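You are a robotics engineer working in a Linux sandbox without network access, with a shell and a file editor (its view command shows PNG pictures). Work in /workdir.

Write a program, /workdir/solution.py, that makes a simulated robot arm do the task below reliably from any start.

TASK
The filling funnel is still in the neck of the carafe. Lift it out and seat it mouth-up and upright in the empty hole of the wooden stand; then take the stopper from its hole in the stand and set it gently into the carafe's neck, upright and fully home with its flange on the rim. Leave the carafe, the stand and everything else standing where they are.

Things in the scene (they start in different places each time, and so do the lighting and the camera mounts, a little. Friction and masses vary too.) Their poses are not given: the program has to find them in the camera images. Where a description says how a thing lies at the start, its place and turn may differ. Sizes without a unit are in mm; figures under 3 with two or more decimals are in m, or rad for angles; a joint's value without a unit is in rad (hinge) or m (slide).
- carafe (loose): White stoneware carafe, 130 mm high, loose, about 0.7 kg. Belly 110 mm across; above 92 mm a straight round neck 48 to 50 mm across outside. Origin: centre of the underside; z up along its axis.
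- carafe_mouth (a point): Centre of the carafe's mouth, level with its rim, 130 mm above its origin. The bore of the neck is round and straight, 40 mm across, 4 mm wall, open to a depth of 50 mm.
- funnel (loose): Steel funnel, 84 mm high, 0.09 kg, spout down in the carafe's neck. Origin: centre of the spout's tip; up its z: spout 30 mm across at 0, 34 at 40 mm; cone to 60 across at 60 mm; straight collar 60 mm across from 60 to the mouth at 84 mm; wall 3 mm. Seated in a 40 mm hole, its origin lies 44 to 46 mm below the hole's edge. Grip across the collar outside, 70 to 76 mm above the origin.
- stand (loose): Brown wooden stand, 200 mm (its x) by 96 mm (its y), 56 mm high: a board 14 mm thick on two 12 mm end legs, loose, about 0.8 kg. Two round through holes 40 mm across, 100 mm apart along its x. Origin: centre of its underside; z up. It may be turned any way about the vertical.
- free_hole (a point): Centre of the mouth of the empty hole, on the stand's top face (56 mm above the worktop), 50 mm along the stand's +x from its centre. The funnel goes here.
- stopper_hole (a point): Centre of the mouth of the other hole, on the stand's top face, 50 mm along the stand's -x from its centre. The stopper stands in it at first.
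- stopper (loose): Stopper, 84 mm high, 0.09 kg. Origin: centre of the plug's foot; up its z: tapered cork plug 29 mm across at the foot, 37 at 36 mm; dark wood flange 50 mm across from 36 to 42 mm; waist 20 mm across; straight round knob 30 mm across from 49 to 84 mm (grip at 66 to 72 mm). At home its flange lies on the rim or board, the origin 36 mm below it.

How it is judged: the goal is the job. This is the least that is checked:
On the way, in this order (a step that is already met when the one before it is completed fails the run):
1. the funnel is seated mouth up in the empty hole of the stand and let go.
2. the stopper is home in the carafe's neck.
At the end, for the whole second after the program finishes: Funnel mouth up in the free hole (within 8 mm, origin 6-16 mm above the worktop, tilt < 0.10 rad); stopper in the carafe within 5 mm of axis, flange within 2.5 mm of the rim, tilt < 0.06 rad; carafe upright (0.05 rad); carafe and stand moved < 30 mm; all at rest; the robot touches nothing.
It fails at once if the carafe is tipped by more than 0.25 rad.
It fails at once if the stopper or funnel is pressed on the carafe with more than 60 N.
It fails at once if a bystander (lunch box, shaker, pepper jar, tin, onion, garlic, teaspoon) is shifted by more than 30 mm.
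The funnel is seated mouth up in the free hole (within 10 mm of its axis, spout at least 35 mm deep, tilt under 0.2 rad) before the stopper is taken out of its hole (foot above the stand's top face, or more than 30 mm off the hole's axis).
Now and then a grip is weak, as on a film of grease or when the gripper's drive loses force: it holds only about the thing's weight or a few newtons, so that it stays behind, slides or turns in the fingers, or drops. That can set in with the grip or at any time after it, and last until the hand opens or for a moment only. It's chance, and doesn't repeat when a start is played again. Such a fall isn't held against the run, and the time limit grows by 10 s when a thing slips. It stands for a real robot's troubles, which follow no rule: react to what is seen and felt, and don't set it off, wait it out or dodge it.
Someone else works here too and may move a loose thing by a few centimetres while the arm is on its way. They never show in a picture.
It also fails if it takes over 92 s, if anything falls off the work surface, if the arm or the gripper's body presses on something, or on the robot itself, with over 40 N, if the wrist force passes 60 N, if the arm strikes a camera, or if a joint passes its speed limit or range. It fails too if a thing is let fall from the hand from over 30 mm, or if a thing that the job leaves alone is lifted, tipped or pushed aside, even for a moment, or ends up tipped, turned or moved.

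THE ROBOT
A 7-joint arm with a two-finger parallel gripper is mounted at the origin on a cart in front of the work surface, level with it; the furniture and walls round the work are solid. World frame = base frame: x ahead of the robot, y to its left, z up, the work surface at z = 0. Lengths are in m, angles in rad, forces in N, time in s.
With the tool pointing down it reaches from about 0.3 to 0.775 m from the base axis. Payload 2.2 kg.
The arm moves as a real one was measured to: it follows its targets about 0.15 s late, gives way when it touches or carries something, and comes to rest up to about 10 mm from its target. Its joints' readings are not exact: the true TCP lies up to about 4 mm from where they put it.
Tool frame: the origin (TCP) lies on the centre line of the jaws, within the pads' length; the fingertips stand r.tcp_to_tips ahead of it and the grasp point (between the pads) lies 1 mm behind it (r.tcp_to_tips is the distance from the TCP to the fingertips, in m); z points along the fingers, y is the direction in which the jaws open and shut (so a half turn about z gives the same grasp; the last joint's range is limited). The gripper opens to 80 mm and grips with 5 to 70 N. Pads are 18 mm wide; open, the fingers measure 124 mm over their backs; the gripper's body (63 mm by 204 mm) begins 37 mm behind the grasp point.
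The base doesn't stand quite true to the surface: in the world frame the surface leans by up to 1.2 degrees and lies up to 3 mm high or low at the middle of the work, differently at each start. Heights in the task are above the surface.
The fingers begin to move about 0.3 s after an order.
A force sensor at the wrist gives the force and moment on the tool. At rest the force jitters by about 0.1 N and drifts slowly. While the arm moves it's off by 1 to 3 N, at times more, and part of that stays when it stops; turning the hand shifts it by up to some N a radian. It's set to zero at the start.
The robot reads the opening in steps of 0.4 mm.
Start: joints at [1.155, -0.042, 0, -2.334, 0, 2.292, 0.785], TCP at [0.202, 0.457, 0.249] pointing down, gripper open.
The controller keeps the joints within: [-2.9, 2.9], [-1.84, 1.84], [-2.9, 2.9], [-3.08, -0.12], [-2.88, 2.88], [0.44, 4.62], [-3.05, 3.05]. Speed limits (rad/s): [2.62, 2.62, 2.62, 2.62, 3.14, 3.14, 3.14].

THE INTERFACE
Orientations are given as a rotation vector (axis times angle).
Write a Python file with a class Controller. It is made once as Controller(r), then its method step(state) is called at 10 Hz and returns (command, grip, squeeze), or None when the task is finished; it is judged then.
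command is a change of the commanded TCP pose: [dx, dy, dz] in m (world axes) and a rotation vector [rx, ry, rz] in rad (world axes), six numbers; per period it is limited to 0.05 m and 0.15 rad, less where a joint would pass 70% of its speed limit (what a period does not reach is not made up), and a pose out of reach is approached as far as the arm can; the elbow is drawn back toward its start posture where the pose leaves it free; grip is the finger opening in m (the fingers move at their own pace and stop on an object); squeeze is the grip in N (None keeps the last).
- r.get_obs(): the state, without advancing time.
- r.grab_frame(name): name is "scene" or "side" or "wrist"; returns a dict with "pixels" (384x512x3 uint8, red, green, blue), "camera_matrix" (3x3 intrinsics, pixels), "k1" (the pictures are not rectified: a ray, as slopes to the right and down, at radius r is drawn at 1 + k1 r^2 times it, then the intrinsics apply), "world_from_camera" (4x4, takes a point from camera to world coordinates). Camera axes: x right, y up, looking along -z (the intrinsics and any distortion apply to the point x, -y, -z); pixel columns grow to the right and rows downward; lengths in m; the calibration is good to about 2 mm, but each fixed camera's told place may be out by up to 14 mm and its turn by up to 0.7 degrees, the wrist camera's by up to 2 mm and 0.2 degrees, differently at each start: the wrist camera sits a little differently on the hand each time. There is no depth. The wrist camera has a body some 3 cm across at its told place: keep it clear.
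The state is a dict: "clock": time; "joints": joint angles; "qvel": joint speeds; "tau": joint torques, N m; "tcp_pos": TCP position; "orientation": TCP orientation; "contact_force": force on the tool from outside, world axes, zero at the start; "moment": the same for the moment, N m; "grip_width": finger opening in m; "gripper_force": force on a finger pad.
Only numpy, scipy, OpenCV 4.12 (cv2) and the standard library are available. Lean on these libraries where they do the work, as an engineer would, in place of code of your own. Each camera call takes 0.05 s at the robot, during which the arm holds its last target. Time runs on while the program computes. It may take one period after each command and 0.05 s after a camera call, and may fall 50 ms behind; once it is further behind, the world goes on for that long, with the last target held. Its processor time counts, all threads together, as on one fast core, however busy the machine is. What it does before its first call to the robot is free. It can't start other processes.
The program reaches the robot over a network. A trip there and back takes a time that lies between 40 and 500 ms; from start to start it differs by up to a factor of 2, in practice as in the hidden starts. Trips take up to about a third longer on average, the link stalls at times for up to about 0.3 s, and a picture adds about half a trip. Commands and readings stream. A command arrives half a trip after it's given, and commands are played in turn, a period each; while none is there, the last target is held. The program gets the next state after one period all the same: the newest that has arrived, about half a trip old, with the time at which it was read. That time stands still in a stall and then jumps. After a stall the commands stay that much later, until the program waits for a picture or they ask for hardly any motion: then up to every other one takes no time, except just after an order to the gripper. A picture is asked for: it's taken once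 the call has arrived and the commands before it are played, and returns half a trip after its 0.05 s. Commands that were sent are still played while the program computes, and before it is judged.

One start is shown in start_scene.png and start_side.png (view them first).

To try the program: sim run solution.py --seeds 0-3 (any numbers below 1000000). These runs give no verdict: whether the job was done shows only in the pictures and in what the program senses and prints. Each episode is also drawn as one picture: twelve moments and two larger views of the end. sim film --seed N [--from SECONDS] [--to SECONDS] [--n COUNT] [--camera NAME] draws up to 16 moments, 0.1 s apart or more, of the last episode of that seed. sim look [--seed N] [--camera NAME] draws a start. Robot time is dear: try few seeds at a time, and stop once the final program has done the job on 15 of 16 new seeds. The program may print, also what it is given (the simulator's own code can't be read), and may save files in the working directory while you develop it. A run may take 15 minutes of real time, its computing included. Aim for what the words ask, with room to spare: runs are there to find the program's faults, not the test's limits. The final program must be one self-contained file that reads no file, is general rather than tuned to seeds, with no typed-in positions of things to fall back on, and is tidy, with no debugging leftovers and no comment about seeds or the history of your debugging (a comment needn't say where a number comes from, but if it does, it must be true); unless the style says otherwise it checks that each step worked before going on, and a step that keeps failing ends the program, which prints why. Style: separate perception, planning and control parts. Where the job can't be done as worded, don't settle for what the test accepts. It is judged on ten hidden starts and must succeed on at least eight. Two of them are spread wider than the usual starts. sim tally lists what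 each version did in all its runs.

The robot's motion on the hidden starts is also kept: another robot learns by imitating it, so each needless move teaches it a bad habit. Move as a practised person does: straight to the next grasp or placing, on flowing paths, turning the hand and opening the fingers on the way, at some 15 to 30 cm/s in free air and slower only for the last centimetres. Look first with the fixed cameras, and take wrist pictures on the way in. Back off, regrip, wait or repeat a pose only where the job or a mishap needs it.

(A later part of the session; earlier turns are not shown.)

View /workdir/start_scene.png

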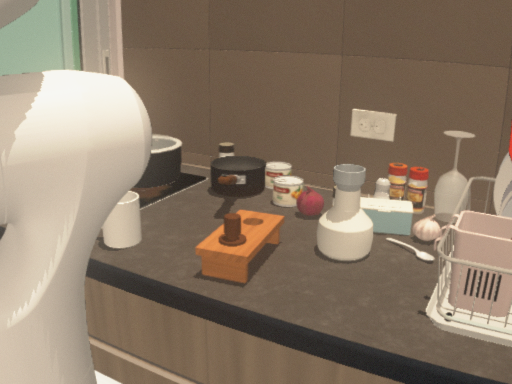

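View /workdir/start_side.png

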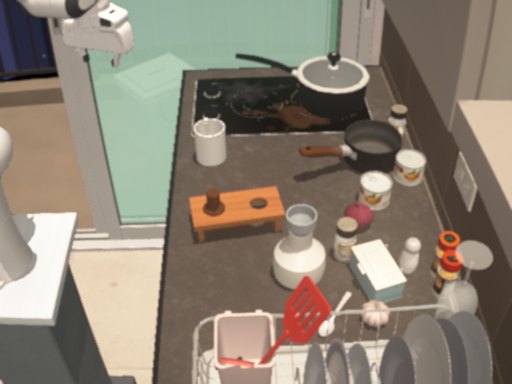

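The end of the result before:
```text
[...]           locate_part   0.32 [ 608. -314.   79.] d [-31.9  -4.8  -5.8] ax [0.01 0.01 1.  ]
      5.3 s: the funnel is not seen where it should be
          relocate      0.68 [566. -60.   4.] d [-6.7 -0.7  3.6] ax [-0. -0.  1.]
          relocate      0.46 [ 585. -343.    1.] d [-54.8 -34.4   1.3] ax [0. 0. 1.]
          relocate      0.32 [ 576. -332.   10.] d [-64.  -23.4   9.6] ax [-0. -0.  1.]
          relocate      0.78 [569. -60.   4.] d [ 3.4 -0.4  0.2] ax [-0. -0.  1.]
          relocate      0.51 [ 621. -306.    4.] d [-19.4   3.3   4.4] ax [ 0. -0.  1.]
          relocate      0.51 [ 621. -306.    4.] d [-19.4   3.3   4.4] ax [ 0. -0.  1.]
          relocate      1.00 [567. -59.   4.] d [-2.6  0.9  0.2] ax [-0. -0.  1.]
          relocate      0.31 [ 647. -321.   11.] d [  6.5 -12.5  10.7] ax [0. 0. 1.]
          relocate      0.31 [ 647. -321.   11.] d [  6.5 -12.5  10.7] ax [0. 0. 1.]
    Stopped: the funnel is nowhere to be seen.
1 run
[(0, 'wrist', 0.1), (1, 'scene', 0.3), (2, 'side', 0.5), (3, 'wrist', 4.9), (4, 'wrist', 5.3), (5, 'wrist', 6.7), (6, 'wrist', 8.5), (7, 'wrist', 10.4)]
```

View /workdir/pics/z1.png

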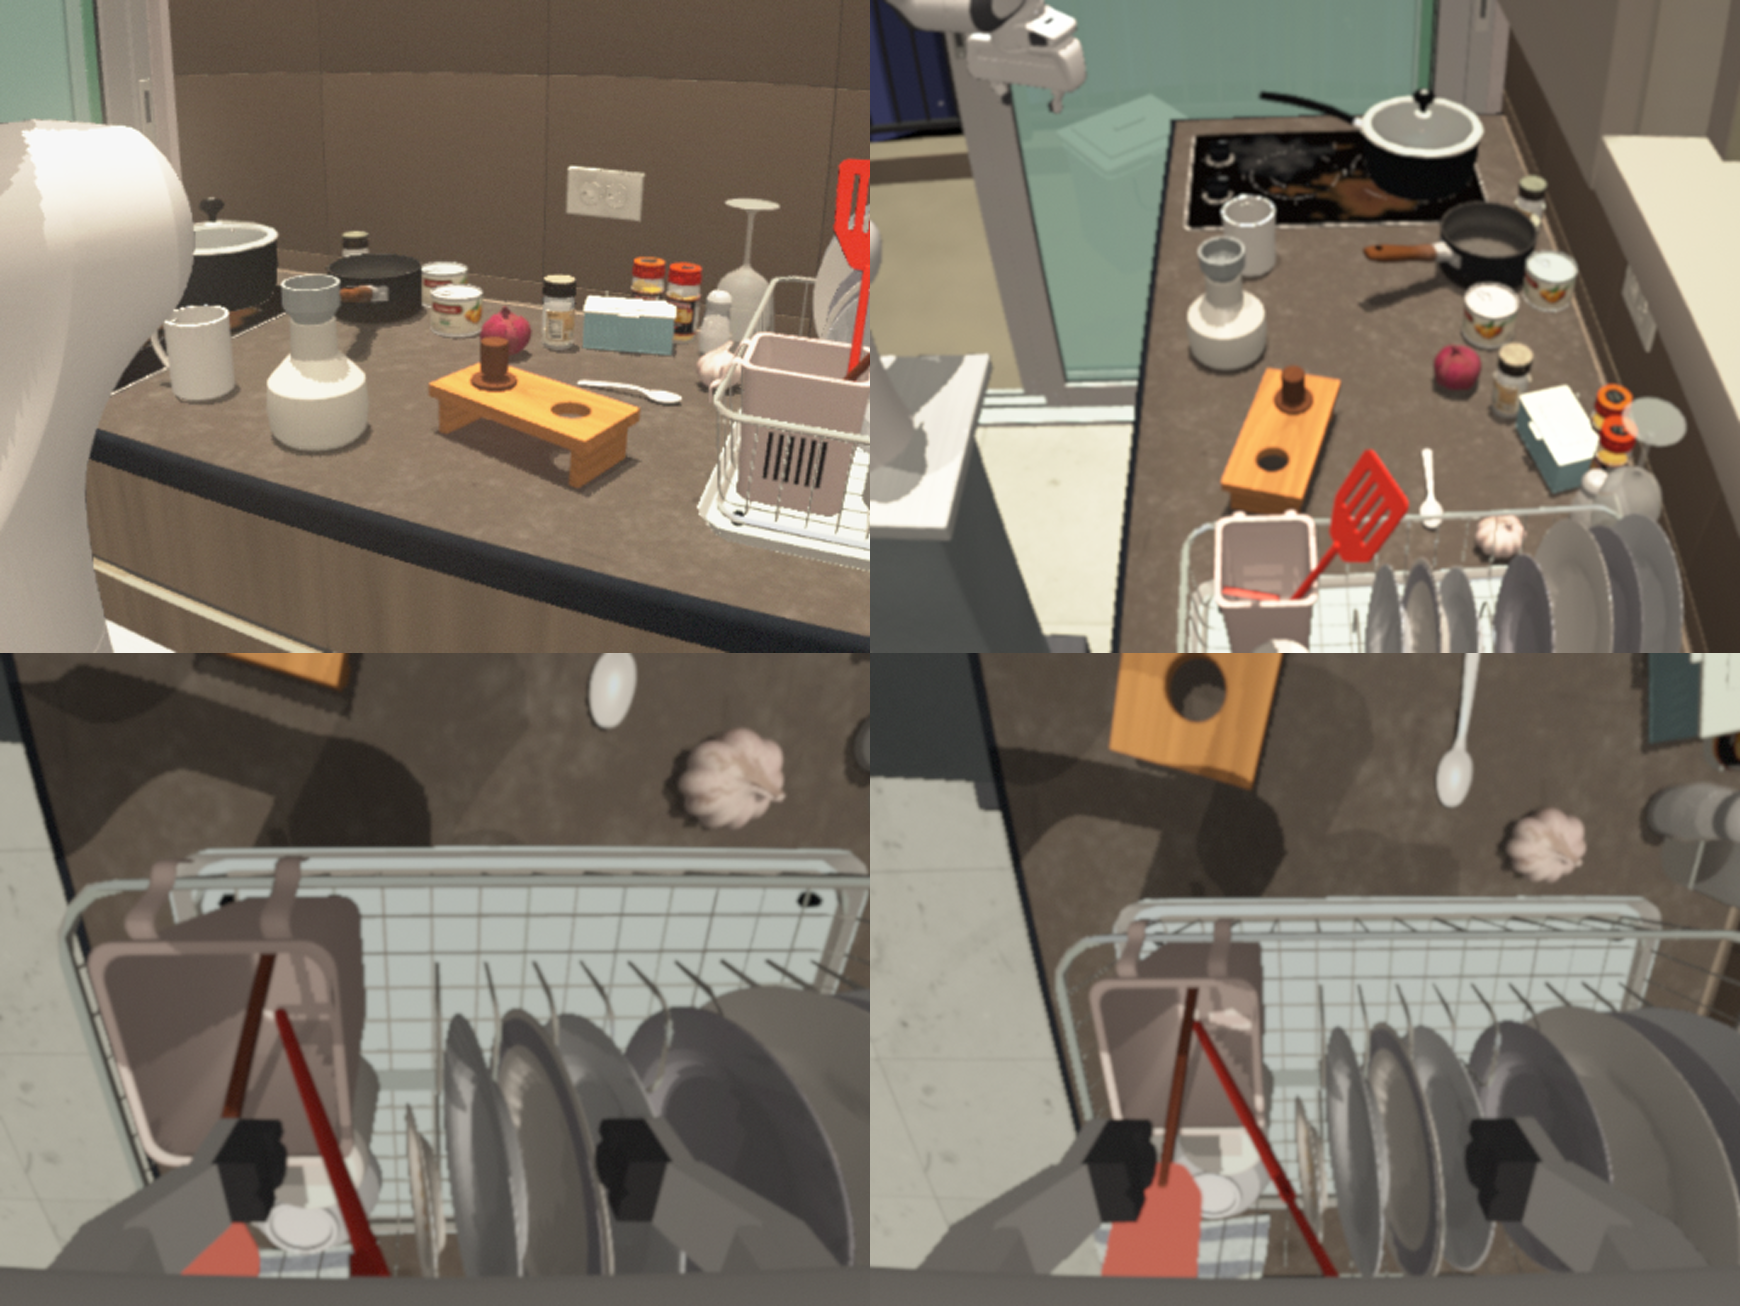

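```bash
cd /workdir && cp data/seed_105.pkl data/drops/f105.pkl; cat > dev/z11.py <<'E'
from lib import *
import lib
d=pickle.load(open('data/drops/f105.pkl','rb'));vs=[Picture(d['pics'][k][1]) for k in (1,2)]
_f=lib.fuse;_p=lib.peaks
def fuse(p,f,h):
    r=_f(p,f,h);print('  ',[(x.pose[:2,3]*1e3).round().tolist() for x in f],'%.2f %.2f>%.2f'%(f[0].support,f[1].support,r.support));return r
def peaks(s,c,sp):
    global S;S=s;r=_p(s,c,sp);print([((reach_grid(.01)[k][:2]*1e3).round().tolist(),round(float(s[k]),1)) for k in _p(s,12,sp)]);return r
lib.fuse=fuse;lib.peaks=peaks
survey_carafe(vs)
ims=[]
for p in vs:
    _,s,v=colour_planes(p);ims.append((ramp(s,.36,.26)*ramp(v,.45,.6)*255).astype(np.uint8))
ims.append(cv2.resize(cv2.normalize(S,None,0,255,cv2.NORM_MINMAX).astype(np.uint8)[::-1],(190,384)))
cv2.imwrite('pics/z1.png',np.hstack(ims))
E
python3 dev/z11.py
```

View /workdir/pics/z1.png

```text
[([740.0, -350.0], 19.8), ([660.0, -340.0], 17.1), ([730.0, -240.0], 16.7), ([530.0, 340.0], 16.5), ([450.0, -350.0], 16.1), ([380.0, 490.0], 15.8), ([330.0, 410.0], 15.6), ([540.0, 200.0], 15.2), ([500.0, 150.0], 14.5), ([780.0, 160.0], 14.4), ([380.0, -350.0], 13.8), ([540.0, -230.0], 13.6)]
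   [[796.0, -386.0], [778.0, -317.0]] 0.28 0.31>0.30
   [[599.0, -319.0], [647.0, -288.0]] 0.41 0.39>0.40
   [[791.0, -275.0], [692.0, -191.0]] 0.37 0.25>0.31
   [[576.0, 360.0], [508.0, 327.0]] 0.33 0.43>0.38
   [[442.0, -307.0], [447.0, -338.0]] 0.37 0.35>0.36
   [[399.0, 474.0], [441.0, 482.0]] 0.12 0.41>0.26
```

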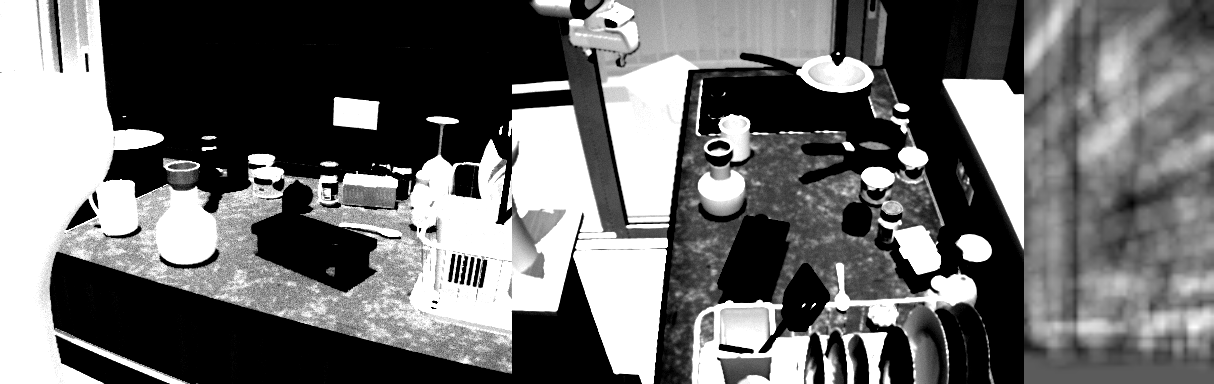

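```bash
cd /workdir && for s in $(seq 360 439); do for c in scene side; do f=$(sim look --seed $s --camera $c | sed 's/picture: //'); mv $f data/looks/${s}_$c.png; done; done; PYTHONPATH=dev python3 - <<'E'
from ed import edit
s=open('src/c_find.py').read()
a=s.index('def survey_carafe');b=s.index('def survey_stand')
s=s[:a]+'''def bottle_scores(picture, grid):
    """For each place on the grid, how much the picture looks like a pale bottle standing there (up to 1)."""
    profile = np.array([(52, 12), (55, 30), (54, 50), (46, 67), (32, 84), (25, 100), (24, 118), (30, 155)]) * MM
    flanks = np.vstack([profile, profile * [-1, 1]])
    slant = np.tile([0.3, 0, 0, -0.8, -0.8, 0, 0, 0], 2) * np.sign(flanks[:, 0])  # change of radius with height
    places = grid.reshape(-1, 1, 3)
    sideways = unit(np.cross(places - picture.eye, UP))

    def pixels(outward, upward=0.0):
        radius = flanks[:, :1] + outward * np.sign(flanks[:, :1]) + upward * slant[:, None]
        return picture.project(places + radius * sideways + (flanks[:, 1:] + upward) * UP)

    _, saturation, value = colour_planes(picture)
    worktop = float(np.median(sample(value, picture.project(grid))))
    pale = ramp(saturation, 0.4, 0.28) * ramp(value, 1.1 * worktop, 1.45 * worktop)
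    contrast = (sample(pale, pixels(-12 * MM)) - sample(pale, pixels(12 * MM))).mean(1)
    tx, ty = np.moveaxis(unit(pixels(0, MM) - pixels(0)), -1, 0)
    seen = sample(cv2.GaussianBlur(picture.directions, (0, 0), 1.5), pixels(0))
    edges = (seen[..., 0] * (ty * ty - tx * tx) - seen[..., 1] * 2 * tx * ty).mean(1)
    return np.float32(np.maximum(contrast, 0) / 2 + edges).reshape(grid.shape[:2])


def survey_carafe(pictures):
    """Find the carafe in the fixed cameras: the places that look most like it are tried with the whole model."""
    grid = reach_grid(10 * MM)
    scores = sum(cv2.dilate(score, np.ones((5, 5), np.uint8)) + 0.3 * score
                 for score in (bottle_scores(picture, grid) for picture in pictures))
    best = Fit(pose(), 0.0)
    for tried, peak in enumerate(peaks(scores, 30, 7)):
        fits = [locate(picture, CARAFE_WITH_FUNNEL, pose(grid[peak]), 55 * MM) for picture in pictures]
        best = best_of([best, fuse(pictures, fits, 0.1)])
        if best.support > (0.62 if tried < 5 else SEEN):
            break
    return best


'''+s[b:]
open('src/c_find.py','w').write(s)
E
cat > dev/z7.py <<'E'
from lib import *
import lib
D=[pickle.load(open(f'data/start_{s}.pkl','rb')) for s in range(16)]
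nom={}
for n in('scene','side'):
    Ts=np.array([d[n]['world_from_camera'] for d in D]);R=Rotation.from_matrix(Ts[:,:3,:3])
    nom[n]={**D[0][n],'world_from_camera':pose(Ts[:,:3,3].mean(0),R.mean().as_rotvec())}
sets={f'start{s}':[D[s]['scene'],D[s]['side']] for s in range(16)}
for f in sorted(glob.glob('data/seed_*.pkl')):
    if int(f[10:-4])>15:d=pickle.load(open(f,'rb'));sets[f[5:-4]]=[d['pics'][1][1],d['pics'][2][1]]
for s in range(300,440):sets[s]=[{**nom[n],'pixels':cv2.imread(f'data/looks/{s}_{n}.png')[:,:,::-1]} for n in nom]
_f=lib.fuse
def fuse(p,f,h):
    r=_f(p,f,h);LOG.append(r.support);return r
lib.fuse=fuse;ims={};rows=[]
for k,fr in sets.items():
    vs=[Picture(f) for f in fr];LOG=[];t=time.time();c=survey_carafe(vs);t=time.time()-t;A=LOG;LOG=[];st=survey_stand(vs);B=sorted(LOG)
    rows.append((k,c.support,int(np.argmax(A)),len(A),t,st.support,B[-1]-B[-2],len(B)))
    ims[k]=np.hstack([draw(v,placed(CARAFE_WITH_FUNNEL,c.pose)+placed(STAND_WITH_STOPPER,st.pose),z=1)[100:340,60:460] for v in vs])
for name,R in (('told',[r for r in rows if isinstance(r[0],str)]),('nominal',[r for r in rows if not isinstance(r[0],str)])):
    a=np.array([r[1:] for r in R]);print(name,len(R),'carafe min %.2f'%a[:,0].min(),'rank',np.bincount(a[:,1].astype(int)),'t %.2f'%a[:,3].mean(),'stand min %.2f margin %.2f'%(a[:,4].min(),a[:,5].min()))
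    for r in R:
        if r[1]<.58 or r[2]>2 or r[5]<.55 or r[6]<.08:print('   ',r[0],np.round(r[1:],2).tolist())
pickle.dump(ims,open('data/ims.pkl','wb'))
E
python3 dev/z7.py
```

```text
told 33 carafe min 0.55 rank [33] t 0.12 stand min 0.56 margin 0.17
    start15 [0.55, 0.0, 6.0, 0.3, 0.83, 0.34, 2.0]
nominal 140 carafe min 0.42 rank [138   0   0   1   0   0   0   0   0   0   0   0   0   0   0   0   0   0   0   0   0   0   0   1] t 0.14 stand min 0.44 margin 0.02
    300 [0.72, 0.0, 1.0, 0.11, 0.55, 0.15, 4.0]
    310 [0.76, 0.0, 1.0, 0.1, 0.48, 0.11, 4.0]
    311 [0.61, 0.0, 6.0, 0.3, 0.53, 0.06, 4.0]
    323 [0.56, 0.0, 6.0, 0.3, 0.64, 0.15, 2.0]
    326 [0.54, 0.0, 30.0, 1.19, 0.66, 0.25, 2.0]
    340 [0.42, 3.0, 30.0, 1.26, 0.62, 0.18, 2.0]
    363 [0.72, 0.0, 1.0, 0.1, 0.48, 0.05, 4.0]
    374 [0.57, 0.0, 6.0, 0.31, 0.73, 0.25, 2.0]
    375 [0.72, 0.0, 1.0, 0.1, 0.55, 0.11, 4.0]
    382 [0.56, 0.0, 6.0, 0.31, 0.71, 0.2, 2.0]
    393 [0.53, 23.0, 30.0, 1.31, 0.55, 0.18, 4.0]
    395 [0.52, 0.0, 30.0, 1.13, 0.66, 0.17, 2.0]
    400 [0.83, 0.0, 1.0, 0.1, 0.44, 0.02, 4.0]
    408 [0.65, 0.0, 1.0, 0.09, 0.46, 0.07, 4.0]
    425 [0.75, 0.0, 1.0, 0.1, 0.44, 0.08, 4.0]
    429 [0.58, 0.0, 6.0, 0.29, 0.61, 0.16, 2.0]
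    438 [0.57, 0.0, 6.0, 0.28, 0.59, 0.1, 2.0]
```

```bash
cd /workdir && python3 -c "
import pickle,cv2,numpy as np
I=pickle.load(open('data/ims.pkl','rb'));S=[340,393,395,400,363,408,425,'start15',438,375]
cv2.imwrite('pics/z1.png',np.vstack([np.hstack([I[S[i]],I[S[i+1]]]) for i in range(0,10,2)]))"
```

View /workdir/pics/z1.png

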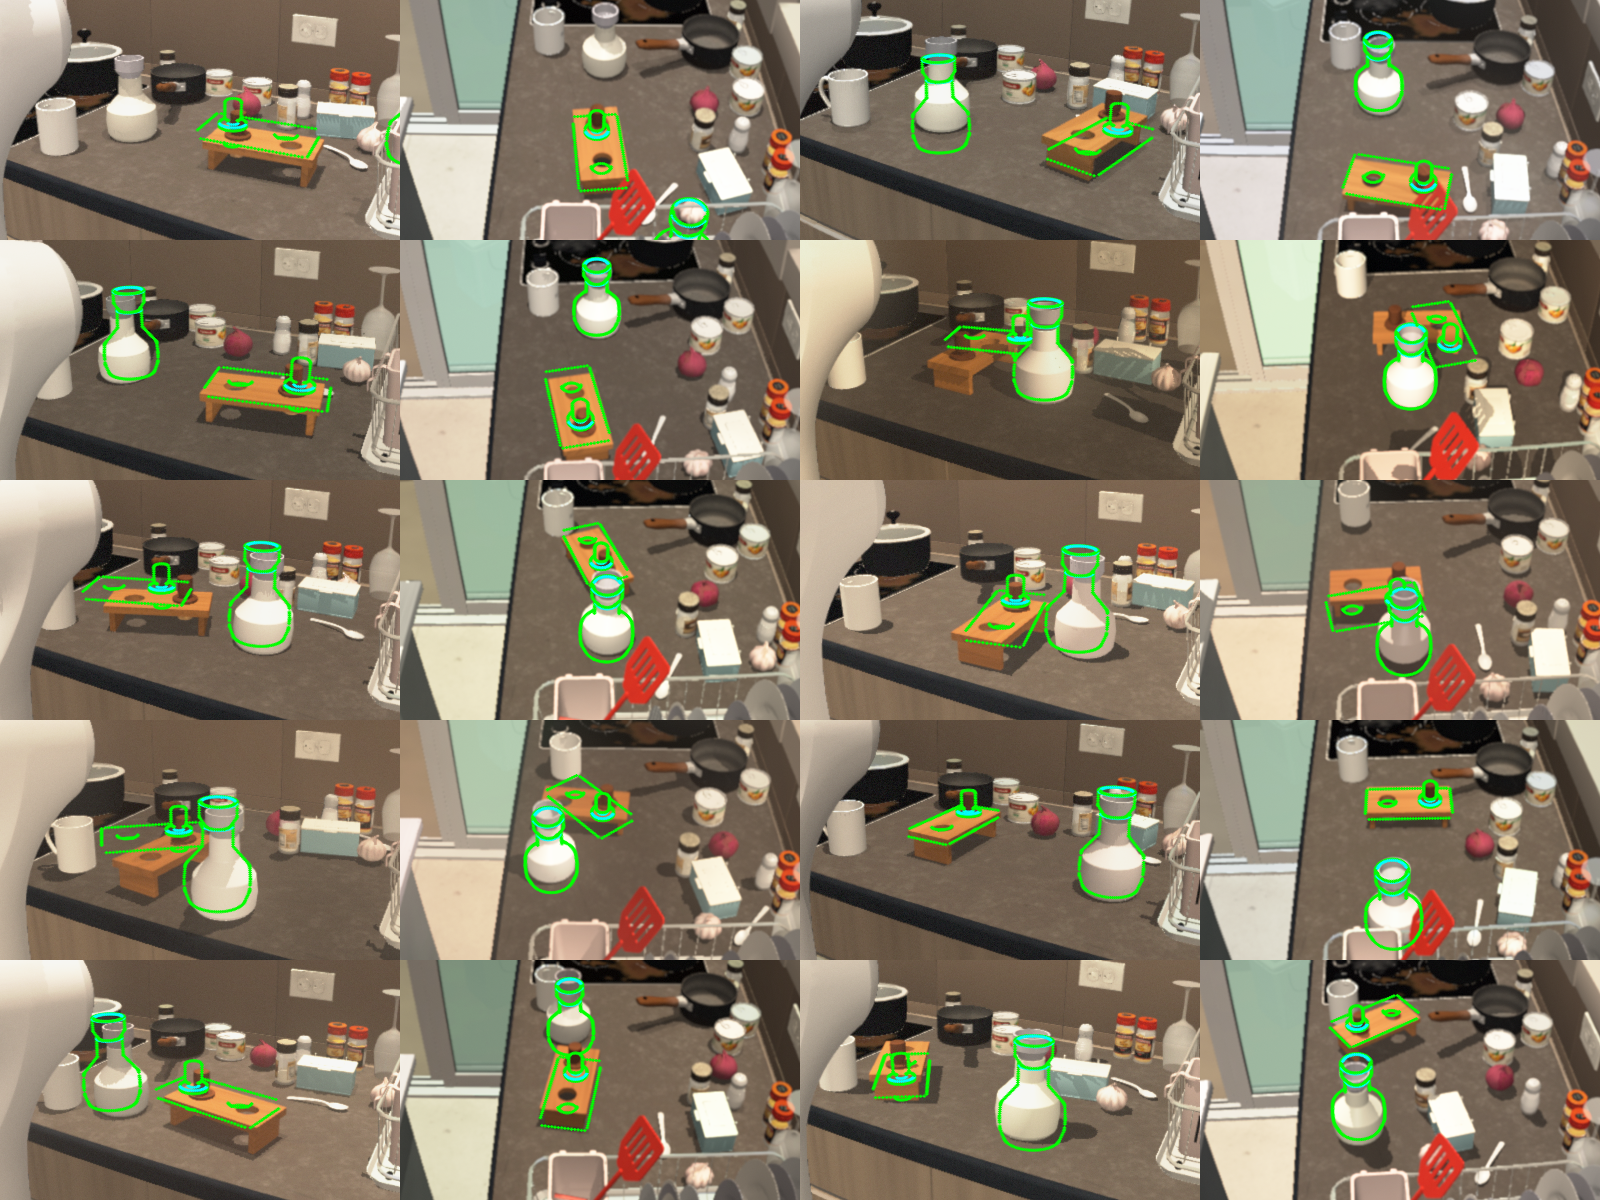

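```bash
cd /workdir && cat > dev/calib.py <<'E'
from lib import *
D=[pickle.load(open(f'data/start_{s}.pkl','rb')) for s in range(16)]
sift=cv2.SIFT_create(1500,contrastThreshold=.015);bf=cv2.BFMatcher()
def feats(f):
    k,d=sift.detectAndCompute(cv2.cvtColor(np.ascontiguousarray(f['pixels']),cv2.COLOR_RGB2GRAY),None)
    u=cv2.undistortPoints(np.array([p.pt for p in k])[:,None],np.array(f['camera_matrix']),np.array([f['k1'],0,0,0]))[:,0]
    return unit(np.c_[u[:,0],-u[:,1],-np.ones(len(u))]),d
out={}
for n in('scene','side'):
    refs=[(d[n],*feats(d[n])) for d in D[:6]];eye=np.mean([d[n]['world_from_camera'][:3,3] for d in D],0)
    for f in sorted(glob.glob(f'data/looks/*_{n}.png')):
        fr={**D[0][n],'pixels':cv2.imread(f)[:,:,::-1]};r,d=feats(fr);A=[];B=[]
        for rf,rr,rd in refs:
            T=np.array(rf['world_from_camera'])
            for a,b in bf.knnMatch(d,rd,k=2):
                if a.distance<.7*b.distance:
                    w=T[:3,:3]@rr[a.trainIdx];p=T[:3,3]+w*(.05-T[2,3])/min(w[2],-1e-3)
                    if .38<p[0]<1.2 and -.4<p[1]<.8:A.append(unit(p-eye));B.append(r[a.queryIdx])
        A,B=np.array(A),np.array(B);w=np.ones(len(A))
        for tol in (.1,.05,.02,.01,.005,.005):
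            R=Rotation.align_vectors(A,B,w)[0];w=1/(1+(np.linalg.norm(R.apply(B)-A,axis=1)/tol)**2)**2
        fr['world_from_camera']=pose(eye,R.as_rotvec());out.setdefault(int(f[11:14]),[]).append(fr)
pickle.dump(out,open('data/looks.pkl','wb'))
E
python3 dev/calib.py; PYTHONPATH=dev python3 - <<'E'
from ed import edit
edit('dev/z7.py',("for s in range(300,440):sets[s]=[{**nom[n],'pixels':cv2.imread(f'data/looks/{s}_{n}.png')[:,:,::-1]} for n in nom]","sets.update(pickle.load(open('data/looks.pkl','rb')))"))
E
python3 dev/z7.py; cp src/c_find.py dev/c_find_old.py
PYTHONPATH=dev python3 - <<'E'
from ed import edit
s=open('src/c_find.py').read()
a=s.index('def survey_stand')
s=s[:a]+'''def survey_stand(pictures, carafes):
    """Find the stand in the fixed cameras: a wood-coloured oblong, with the stopper at one end.

    carafes are the bodies of the carafe as each picture shows it; the stand may be partly behind them.
    """
    cell = 5 * MM
    grid = reach_grid(cell)
    plan = 0
    for picture, screens in zip(pictures, carafes):
        hue, saturation, value = colour_planes(picture)
        worktop = float(np.median(sample(value, picture.project(grid))))
        wood = ramp(saturation, 0.42, 0.55) * ramp(np.abs(hue - 27), 17, 11) * ramp(value, worktop, 1.3 * worktop)
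        wood[silhouette(picture, screens, 0) & (wood < 0.4)] = 0.4
        steepness = unit(picture.eye - grid.mean((0, 1)))[2] ** 2
        plan = plan + float(steepness) * sample(wood, picture.project(grid + Board.TOP * UP))
    headings = np.linspace(0, np.pi, 18, endpoint=False)
    ticks = np.arange(-26, 27) * cell
    scores = []
    for heading in headings:
        local = (ticks + 1j * ticks[:, None]) * np.exp(-1j * heading)
        beyond = np.maximum(np.abs(local.real) - Board.HALF[0], np.abs(local.imag) - Board.HALF[1])
        inside, border = beyond < 0, (beyond > 0) & (beyond < 20 * MM)
        scores.append(cv2.filter2D(plan, -1, (inside / inside.sum() - border / border.sum()).astype(np.float32)))
    best = Fit(pose(), 0.0)
    for peak, turn in product(peaks(np.max(scores, 0), 3, 21), (0, 0.7, -0.7, np.pi / 2)):
        heading = headings[np.argmax([score[peak] for score in scores])] + turn
        for end in (0, np.pi):
            guess = pose(grid[peak], (heading + end) * UP)
            fits = [locate(picture, STAND_WITH_STOPPER, guess, 55 * MM, np.linspace(-0.3, 0.3, 5), screens)
                    for picture, screens in zip(pictures, carafes)]
            best = best_of([best, fuse(pictures, fits, Board.TOP)])
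        if best.support > SEEN:
            break
    return best
'''
open('src/c_find.py','w').write(s)
d=open('src/d_clutter.py').read()
a=d.index('def silhouette');b=d.index('def tone_at')
sil=d[a:b];open('src/d_clutter.py','w').write(d[:a]+d[b:])
edit('src/b_perc.py',('def match(',sil+'def match('))
edit('src/d_clutter.py',
('''        carafe, stand = survey_carafe(pictures), survey_stand(pictures)
''','''        carafe = survey_carafe(pictures)
        carafes = [placed(CARAFE_WITH_FUNNEL, locate(picture, CARAFE_WITH_FUNNEL, carafe.pose, 30 * MM).pose)
                   for picture in pictures]
        stand = survey_stand(pictures, carafes)
'''),
('''        for picture in pictures:
            shown = locate(picture, STAND_WITH_STOPPER, stand.pose, 24 * MM).pose
            self.clutter.add(picture, shown, placed(self.bodies(), shown @ inverse(stand.pose)))
''','''        for picture, screens in zip(pictures, carafes):
            shown = locate(picture, STAND_WITH_STOPPER, stand.pose, 24 * MM, screens=screens).pose
            self.clutter.add(picture, shown, placed(STAND_WITH_STOPPER, shown) + screens)
'''))
edit('src/g_task.py',("self.scene.support > GLIMPSED","self.scene.support > WORTH_A_LOOK"))
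edit('dev/z7.py',("st=survey_stand(vs)","st=survey_stand(vs,[placed(CARAFE_WITH_FUNNEL,locate(p,CARAFE_WITH_FUNNEL,c.pose,.03).pose) for p in vs])"))
E
python3 dev/z7.py
```

```text
told 33 carafe min 0.55 rank [33] t 0.13 stand min 0.56 margin 0.17
    start15 [0.55, 0.0, 6.0, 0.32, 0.83, 0.34, 2.0]
nominal 140 carafe min 0.54 rank [140] t 0.12 stand min 0.43 margin 0.03
    323 [0.54, 0.0, 30.0, 1.24, 0.74, 0.28, 2.0]
    382 [0.67, 0.0, 1.0, 0.1, 0.51, 0.1, 4.0]
    400 [0.82, 0.0, 1.0, 0.11, 0.43, 0.03, 4.0]
told 33 carafe min 0.55 rank [33] t 0.12 stand min 0.65 margin 0.15
    start15 [0.55, 0.0, 6.0, 0.29, 0.83, 0.34, 2.0]
nominal 140 carafe min 0.54 rank [140] t 0.11 stand min 0.64 margin 0.20
    323 [0.54, 0.0, 30.0, 1.32, 0.75, 0.27, 2.0]
```

```bash
cd /workdir && PYTHONPATH=dev python3 - <<'E'
from ed import edit
edit('src/c_find.py',
('''    support = np.mean([fit.support for fit in fits]) - 0.2 * ramp(miss, 15 * MM, 30 * MM)
    return Fit(pose((*meet[:2], 0), heading * UP), support)
''','''    together = np.mean([fit.support for fit in fits]) - 0.2 * ramp(miss, 15 * MM, 30 * MM)
    alone = best_of(fits).support - 0.15  # the other view may be blocked
    return Fit(pose((*meet[:2], 0), heading * UP), max(together, alone))
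'''))
E
python3 dev/z7.py; cat > dev/z12.py <<'E'
from lib import *
L=pickle.load(open('data/looks.pkl','rb'))
for blank in (0,1):
    E=[]
    for k in list(L)[:50]:
        a=Scene([Picture(f) for f in L[k]]);fr=[dict(f) for f in L[k]];px=fr[blank]['pixels'].copy();p=Picture(fr[blank])
        which=(CARAFE,BOARD)[k%2]
        m=silhouette(p,placed(CARAFE_WITH_FUNNEL if which is CARAFE else STAND_WITH_STOPPER,a.poses[which]),14);px[m]=(200,195,190);fr[blank]['pixels']=px
        b=Scene([Picture(f) for f in fr]);d=difference(a.poses[which],b.poses[which]);E.append((k,np.linalg.norm(d[:2])*1e3,abs(d[5])*(which is BOARD),b.support))
    E=np.array(E);print(blank,'median',np.median(E[:,1]).round(),'min support %.2f'%E[:,3].min(),[np.round(e,2).tolist() for e in E if e[1]>45 or e[2]>.3 or e[3]<.48])
E
python3 dev/z12.py
```

```text
told 33 carafe min 0.55 rank [33] t 0.12 stand min 0.65 margin 0.15
    start15 [0.55, 0.0, 6.0, 0.29, 0.83, 0.34, 2.0]
nominal 140 carafe min 0.54 rank [140] t 0.12 stand min 0.64 margin 0.20
    323 [0.54, 0.0, 30.0, 1.45, 0.75, 0.27, 2.0]
0 median 5.0 min support 0.46 [[300.0, 6.89, 0.0, 0.46], [303.0, 284.65, 0.19, 0.54], [320.0, 6.45, 0.0, 0.47], [324.0, 1.69, 0.0, 0.46], [334.0, 5.4, 0.0, 0.47], [339.0, 282.81, 1.65, 0.48]]
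1 median 6.0 min support 0.51 [[304.0, 671.51, 0.0, 0.52]]
```

```bash
cd /workdir && python3 - <<'E'
import glob
for i,f in enumerate(sorted(glob.glob('src/*.py'))):
    t=open(f).read().strip('\n');open(f,'w').write(('\n\n' if i else '')+t+'\n')
E
cat src/*.py > solution.py; awk 'length>120{print FNR": "length}' solution.py; sim run solution.py --seeds 105-110
```

```text
seed 105: ran (19.16 s, 0.47 s of it while the program computed)
  peaks (forces smoothed over 0.04 s; joint_speed as a share of its limit): {'wrist_N': 7.2, 'joint_speed': 0.31}
  printed:
     17.8 s: done: the funnel is in the stand and the stopper is in the carafe
seed 106: ran (21.72 s, 0.53 s of it while the program computed)
  peaks (forces smoothed over 0.04 s; joint_speed as a share of its limit): {'wrist_N': 7.14, 'joint_speed': 0.28}
  printed:
     20.4 s: done: the funnel is in the stand and the stopper is in the carafe
seed 107: ran (22.37 s, 0.47 s of it while the program computed)
  peaks (forces smoothed over 0.04 s; joint_speed as a share of its limit): {'wrist_N': 5.99, 'joint_speed': 0.46}
  printed:
     21.0 s: done: the funnel is in the stand and the stopper is in the carafe
seed 108: ran (21.11 s, 0.52 s of it while the program computed)
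  peaks (forces smoothed over 0.04 s; joint_speed as a share of its limit): {'wrist_N': 6.58, 'joint_speed': 0.34}
  printed:
     19.7 s: done: the funnel is in the stand and the stopper is in the carafe
seed 109: ran (20.72 s, 0.32 s of it while the program computed)
  peaks (forces smoothed over 0.04 s; joint_speed as a share of its limit): {'wrist_N': 6.05, 'joint_speed': 0.33}
  printed:
     19.4 s: done: the funnel is in the stand and the stopper is in the carafe
seed 110: ran (21.25 s, 0.42 s of it while the program computed)
  peaks (forces smoothed over 0.04 s; joint_speed as a share of its limit): {'wrist_N': 6.14, 'joint_speed': 0.31}
  printed:
     19.9 s: done: the funnel is in the stand and the stopper is in the carafe
seed 105 drawn, picture: /workdir/pics/film_78_105.png
seed 106 drawn, picture: /workdir/pics/film_78_106.png
seed 107 drawn, picture: /workdir/pics/film_78_107.png
seed 108 drawn, picture: /workdir/pics/film_78_108.png
seed 109 drawn, picture: /workdir/pics/film_78_109.png
seed 110 drawn, picture: /workdir/pics/film_78_110.png
6 run
```

View /workdir/pics/film_78_107.png

```bash
cd /workdir && sim run solution.py --seeds 111-116 | grep -v drawn
```

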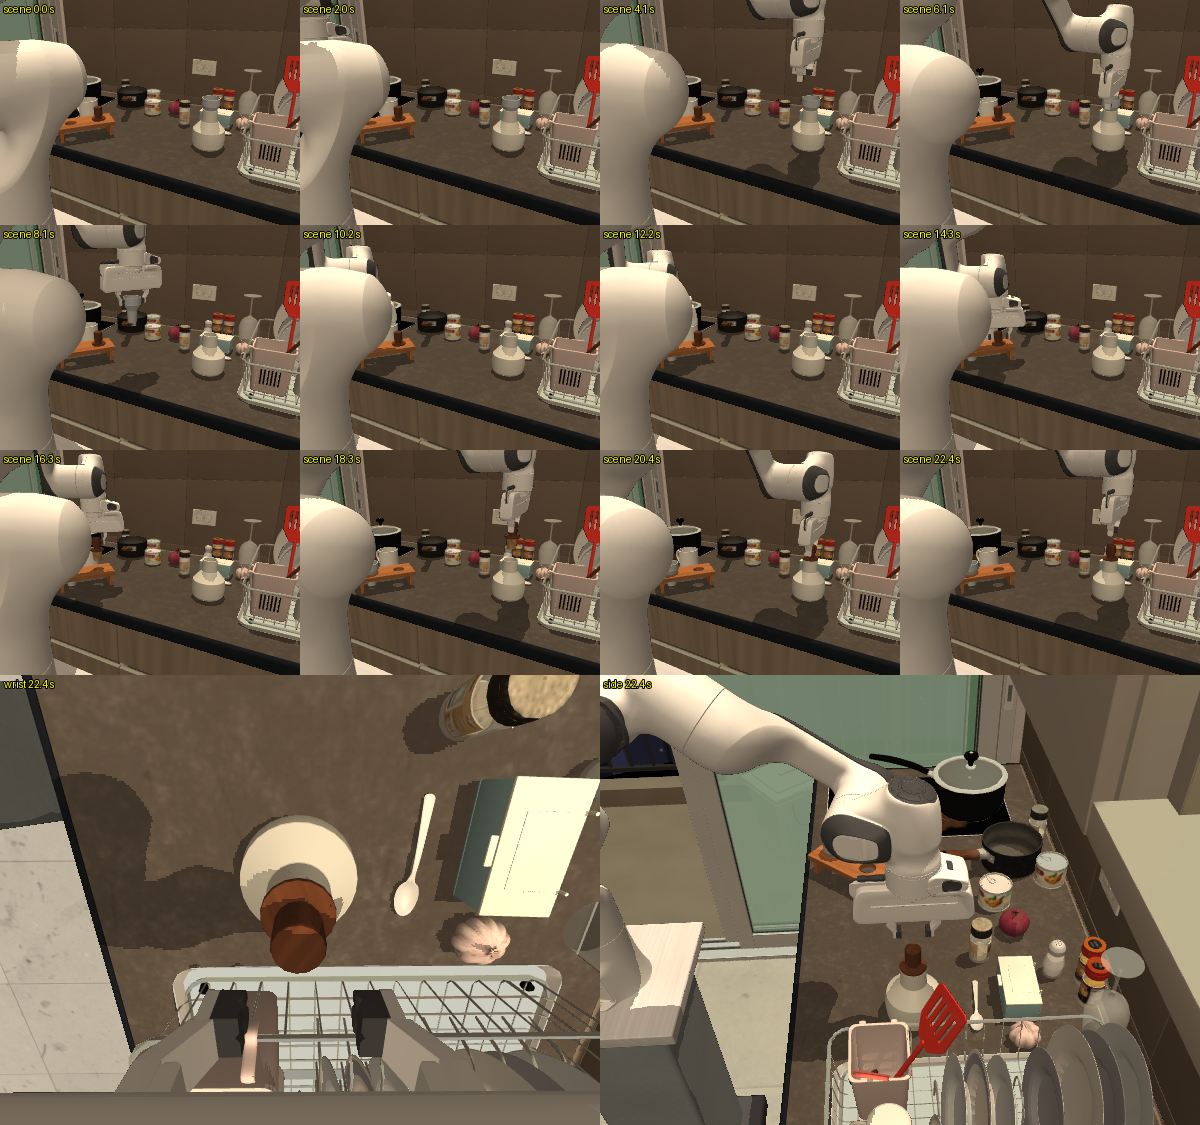

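```text
seed 111: ran (19.39 s, 0.46 s of it while the program computed)
  peaks (forces smoothed over 0.04 s; joint_speed as a share of its limit): {'wrist_N': 7.6, 'joint_speed': 0.33}
  printed:
     18.1 s: done: the funnel is in the stand and the stopper is in the carafe
seed 112: ran (20.82 s, 0.61 s of it while the program computed)
  peaks (forces smoothed over 0.04 s; joint_speed as a share of its limit): {'wrist_N': 7.54, 'joint_speed': 0.29}
  printed:
     19.4 s: done: the funnel is in the stand and the stopper is in the carafe
seed 113: ran (19.52 s, 0.43 s of it while the program computed)
  peaks (forces smoothed over 0.04 s; joint_speed as a share of its limit): {'wrist_N': 7.21, 'joint_speed': 0.3}
  printed:
     18.2 s: done: the funnel is in the stand and the stopper is in the carafe
seed 114: ran (20.85 s, 0.56 s of it while the program computed)
  peaks (forces smoothed over 0.04 s; joint_speed as a share of its limit): {'wrist_N': 4.58, 'joint_speed': 0.28}
  printed:
     19.5 s: done: the funnel is in the stand and the stopper is in the carafe
seed 115: ran (23.42 s, 0.5 s of it while the program computed)
  peaks (forces smoothed over 0.04 s; joint_speed as a share of its limit): {'wrist_N': 7.56, 'joint_speed': 0.3}
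  printed:
     22.1 s: done: the funnel is in the stand and the stopper is in the carafe
seed 116: ran (19.15 s, 0.39 s of it while the program computed)
  peaks (forces smoothed over 0.04 s; joint_speed as a share of its limit): {'wrist_N': 8.02, 'joint_speed': 0.33}
  printed:
     17.8 s: done: the funnel is in the stand and the stopper is in the carafe
6 run
```

```bash
cd /workdir && sim run solution.py --seeds 117-121 | grep -v drawn; sim tally | tail -5; python3 - <<'E'
import glob,cv2,numpy as np
ims=[]
for s in range(106,122):
    f=sorted(glob.glob(f'/workdir/pics/film_*_{s}.png'))[-1];im=cv2.imread(f)
    a=cv2.resize(im[450:675,900:1200][60:180,40:260],None,fx=1.9,fy=1.9,interpolation=cv2.INTER_CUBIC)
    b=cv2.resize(im[675:,150:450][100:330],(228,228)) if 0 else cv2.resize(im[675:,600:][60:400,170:450],(188,228))
    t=np.hstack([a,b]);cv2.putText(t,str(s),(4,16),0,.6,(0,255,255),2);ims.append(t)
ims+=[ims[0]*0]*2
cv2.imwrite('/workdir/pics/z1.png',np.vstack([np.hstack(ims[i:i+3]) for i in range(0,18,3)]))
E
```

View /workdir/pics/z1.png

```text
seed 117: ran (22.21 s, 0.42 s of it while the program computed)
  peaks (forces smoothed over 0.04 s; joint_speed as a share of its limit): {'wrist_N': 6.51, 'joint_speed': 0.38}
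  printed:
     20.8 s: done: the funnel is in the stand and the stopper is in the carafe
seed 118: ran (22.27 s, 0.44 s of it while the program computed)
  peaks (forces smoothed over 0.04 s; joint_speed as a share of its limit): {'wrist_N': 5.26, 'joint_speed': 0.28}
  printed:
     20.9 s: done: the funnel is in the stand and the stopper is in the carafe
seed 119: ran (20.8 s, 0.42 s of it while the program computed)
  peaks (forces smoothed over 0.04 s; joint_speed as a share of its limit): {'wrist_N': 4.88, 'joint_speed': 0.31}
  printed:
     19.4 s: done: the funnel is in the stand and the stopper is in the carafe
seed 120: ran (21.05 s, 0.43 s of it while the program computed)
  peaks (forces smoothed over 0.04 s; joint_speed as a share of its limit): {'wrist_N': 6.06, 'joint_speed': 0.3}
  printed:
     19.7 s: done: the funnel is in the stand and the stopper is in the carafe
seed 121: ran (19.86 s, 0.43 s of it while the program computed)
  peaks (forces smoothed over 0.04 s; joint_speed as a share of its limit): {'wrist_N': 5.51, 'joint_speed': 0.29}
  printed:
     18.5 s: done: the funnel is in the stand and the stopper is in the carafe
5 run
version 13, dev/build.py: 4 runs, on seeds 24,26-28; peak wrist force 20 N, highest fall 124 mm, largest shift of a thing to be left alone 2 mm
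version 14, dev/build.py: 4 runs, on seeds 24,29,34-35; peak wrist force 6 N, highest fall 128 mm, largest shift of a thing to be left alone 3 mm
version 15, solution.py: 6 runs, on seeds 100-105; peak wrist force 9 N, highest fall 0 mm, largest shift of a thing to be left alone 0 mm
version 16, dev/build.py: 1 runs, on seeds 105; peak wrist force 9 N, highest fall 0 mm, largest shift of a thing to be left alone 0 mm
version 17, solution.py as it stands: 17 runs, on seeds 105-121; peak wrist force 8 N, highest fall 0 mm, largest shift of a thing to be left alone 1 mm
```

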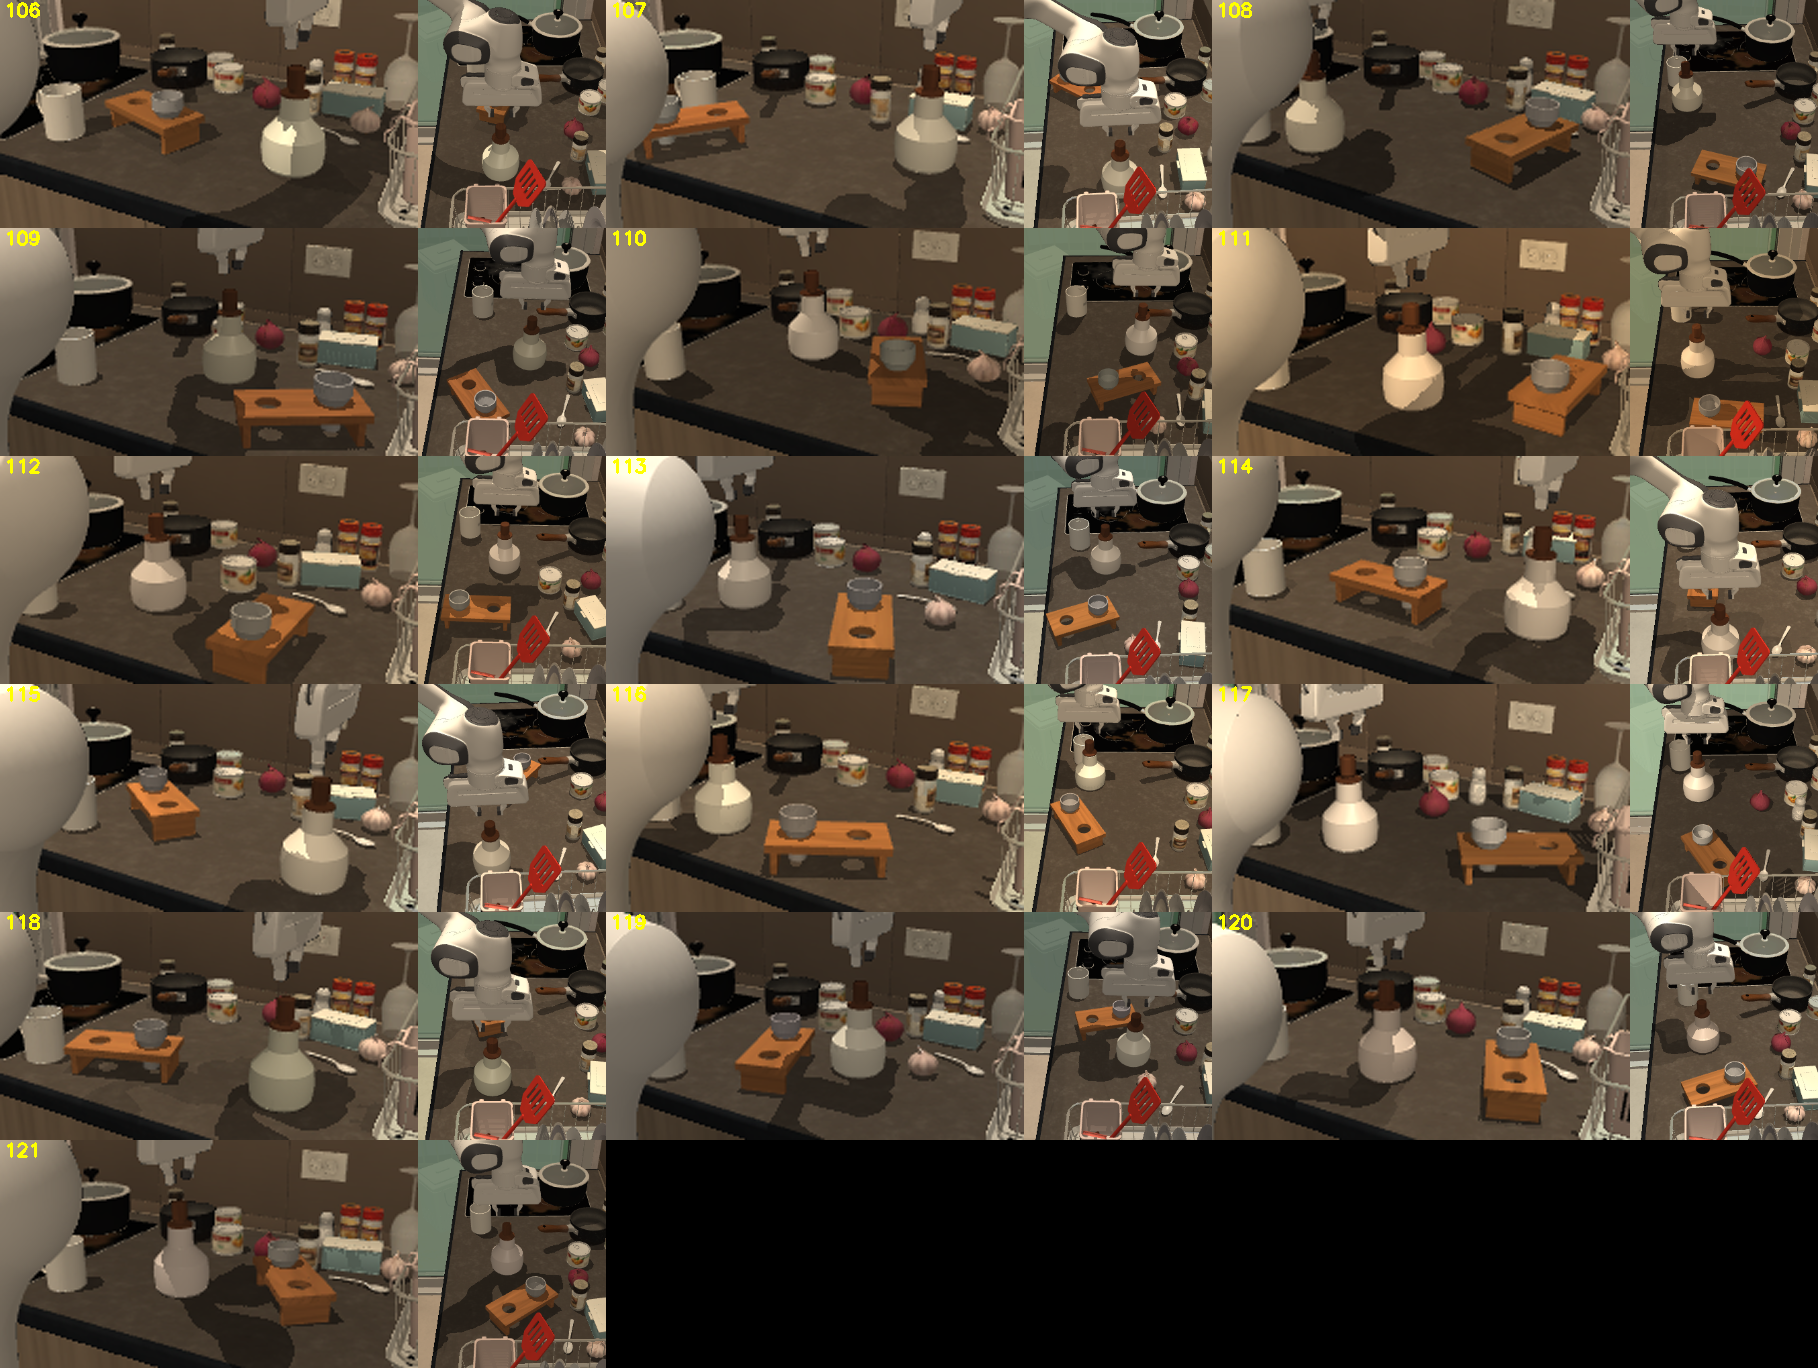

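```bash
cd /workdir && cat > dev/mock.py <<'E'
import pickle,sys,numpy as np
sys.dont_write_bytecode=True;sys.path.insert(0,'/workdir')
from solution import *
def run(mode,order):
    d=pickle.load(open('/workdir/data/seed_33.pkl','rb'));pics=[d['pics'][k][1] for k in order];s0=d['pics'][0][2]
    class R:
        T=pose(s0['tcp_pos'],s0['orientation']);w=.08;t=0.;f=0.;F=np.zeros(3)
        def get_obs(s):return dict(s0,clock=s.t,tcp_pos=s.T[:3,3].copy(),orientation=Rotation.from_matrix(s.T[:3,:3]).as_rotvec(),grip_width=s.w,gripper_force=s.f,contact_force=s.F,qvel=np.zeros(7))
        def grab_frame(s,n):return pics.pop(0) if len(pics)>1 else pics[0]
    r=R();c=Controller(r);grips=0;last=1;fired=False;z0=None;print('--',mode)
    for i in range(1200):
        out=c.step(r.get_obs())
        if out is None:break
        r.T=c.arm.reference;r.t+=.1;op=out[1]
        if op==0 and last>0:grips+=1;z0=r.T[2,3]
        last=op;width=.03 if c.scene.is_home(THE_FUNNEL) else .06;force=30
        if grips==1 and r.T[2,3]>z0+.015:
            if mode=='weak':force=3
            if mode=='behind':width=0
        if mode=='weak' and grips==1 and fired:force=3
        fired|=force==3
        r.F=np.array([3.,0,9]) if mode in('blocked','stuck') and grips==1 and op==0 and r.T[2,3]<.125 and (mode=='stuck' or len(pics)>5) else np.zeros(3)
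        r.w=max(r.w-.01,width) if op==0 else r.w+np.clip(op-r.w,-.01,.01);r.f=force if op==0 and r.w<=width+1e-9 else 0
run('none',range(8));run('weak',[0,1,2,3,3,4,5,6,7]);run('behind',[0,1,2,3,3,4,5,6,7]);run('blocked',[0,1,2,3,4,4,4,5,6,7,7][:10]);run('stuck',[0,1,2,3,4])
E
sed -i 's/len(pics)>5/len(pics)>4/' dev/mock.py; python3 dev/mock.py; grep -n -i -E "seed|debug|todo|open\(|pickle" solution.py; cmp <(cat src/*.py) solution.py && sim tally | tail -1
```

```text
-- none
 16.7 s: done: the funnel is in the stand and the stopper is in the carafe
-- weak
  4.2 s: the grip on the funnel is weak; putting it back
 20.7 s: done: the funnel is in the stand and the stopper is in the carafe
-- behind
  4.2 s: the funnel stayed behind
 18.8 s: done: the funnel is in the stand and the stopper is in the carafe
-- blocked
  6.5 s: the funnel does not go in
 17.5 s: done: the funnel is in the stand and the stopper is in the carafe
-- stuck
  6.5 s: the funnel does not go in
  7.4 s: the funnel does not go in
  8.4 s: the funnel does not go in
  9.4 s: the funnel does not go in
 10.4 s: the funnel does not go in
Stopped: the funnel cannot be put into its hole.
version 17, solution.py as it stands: 17 runs, on seeds 105-121; peak wrist force 8 N, highest fall 0 mm, largest shift of a thing to be left alone 1 mm
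```

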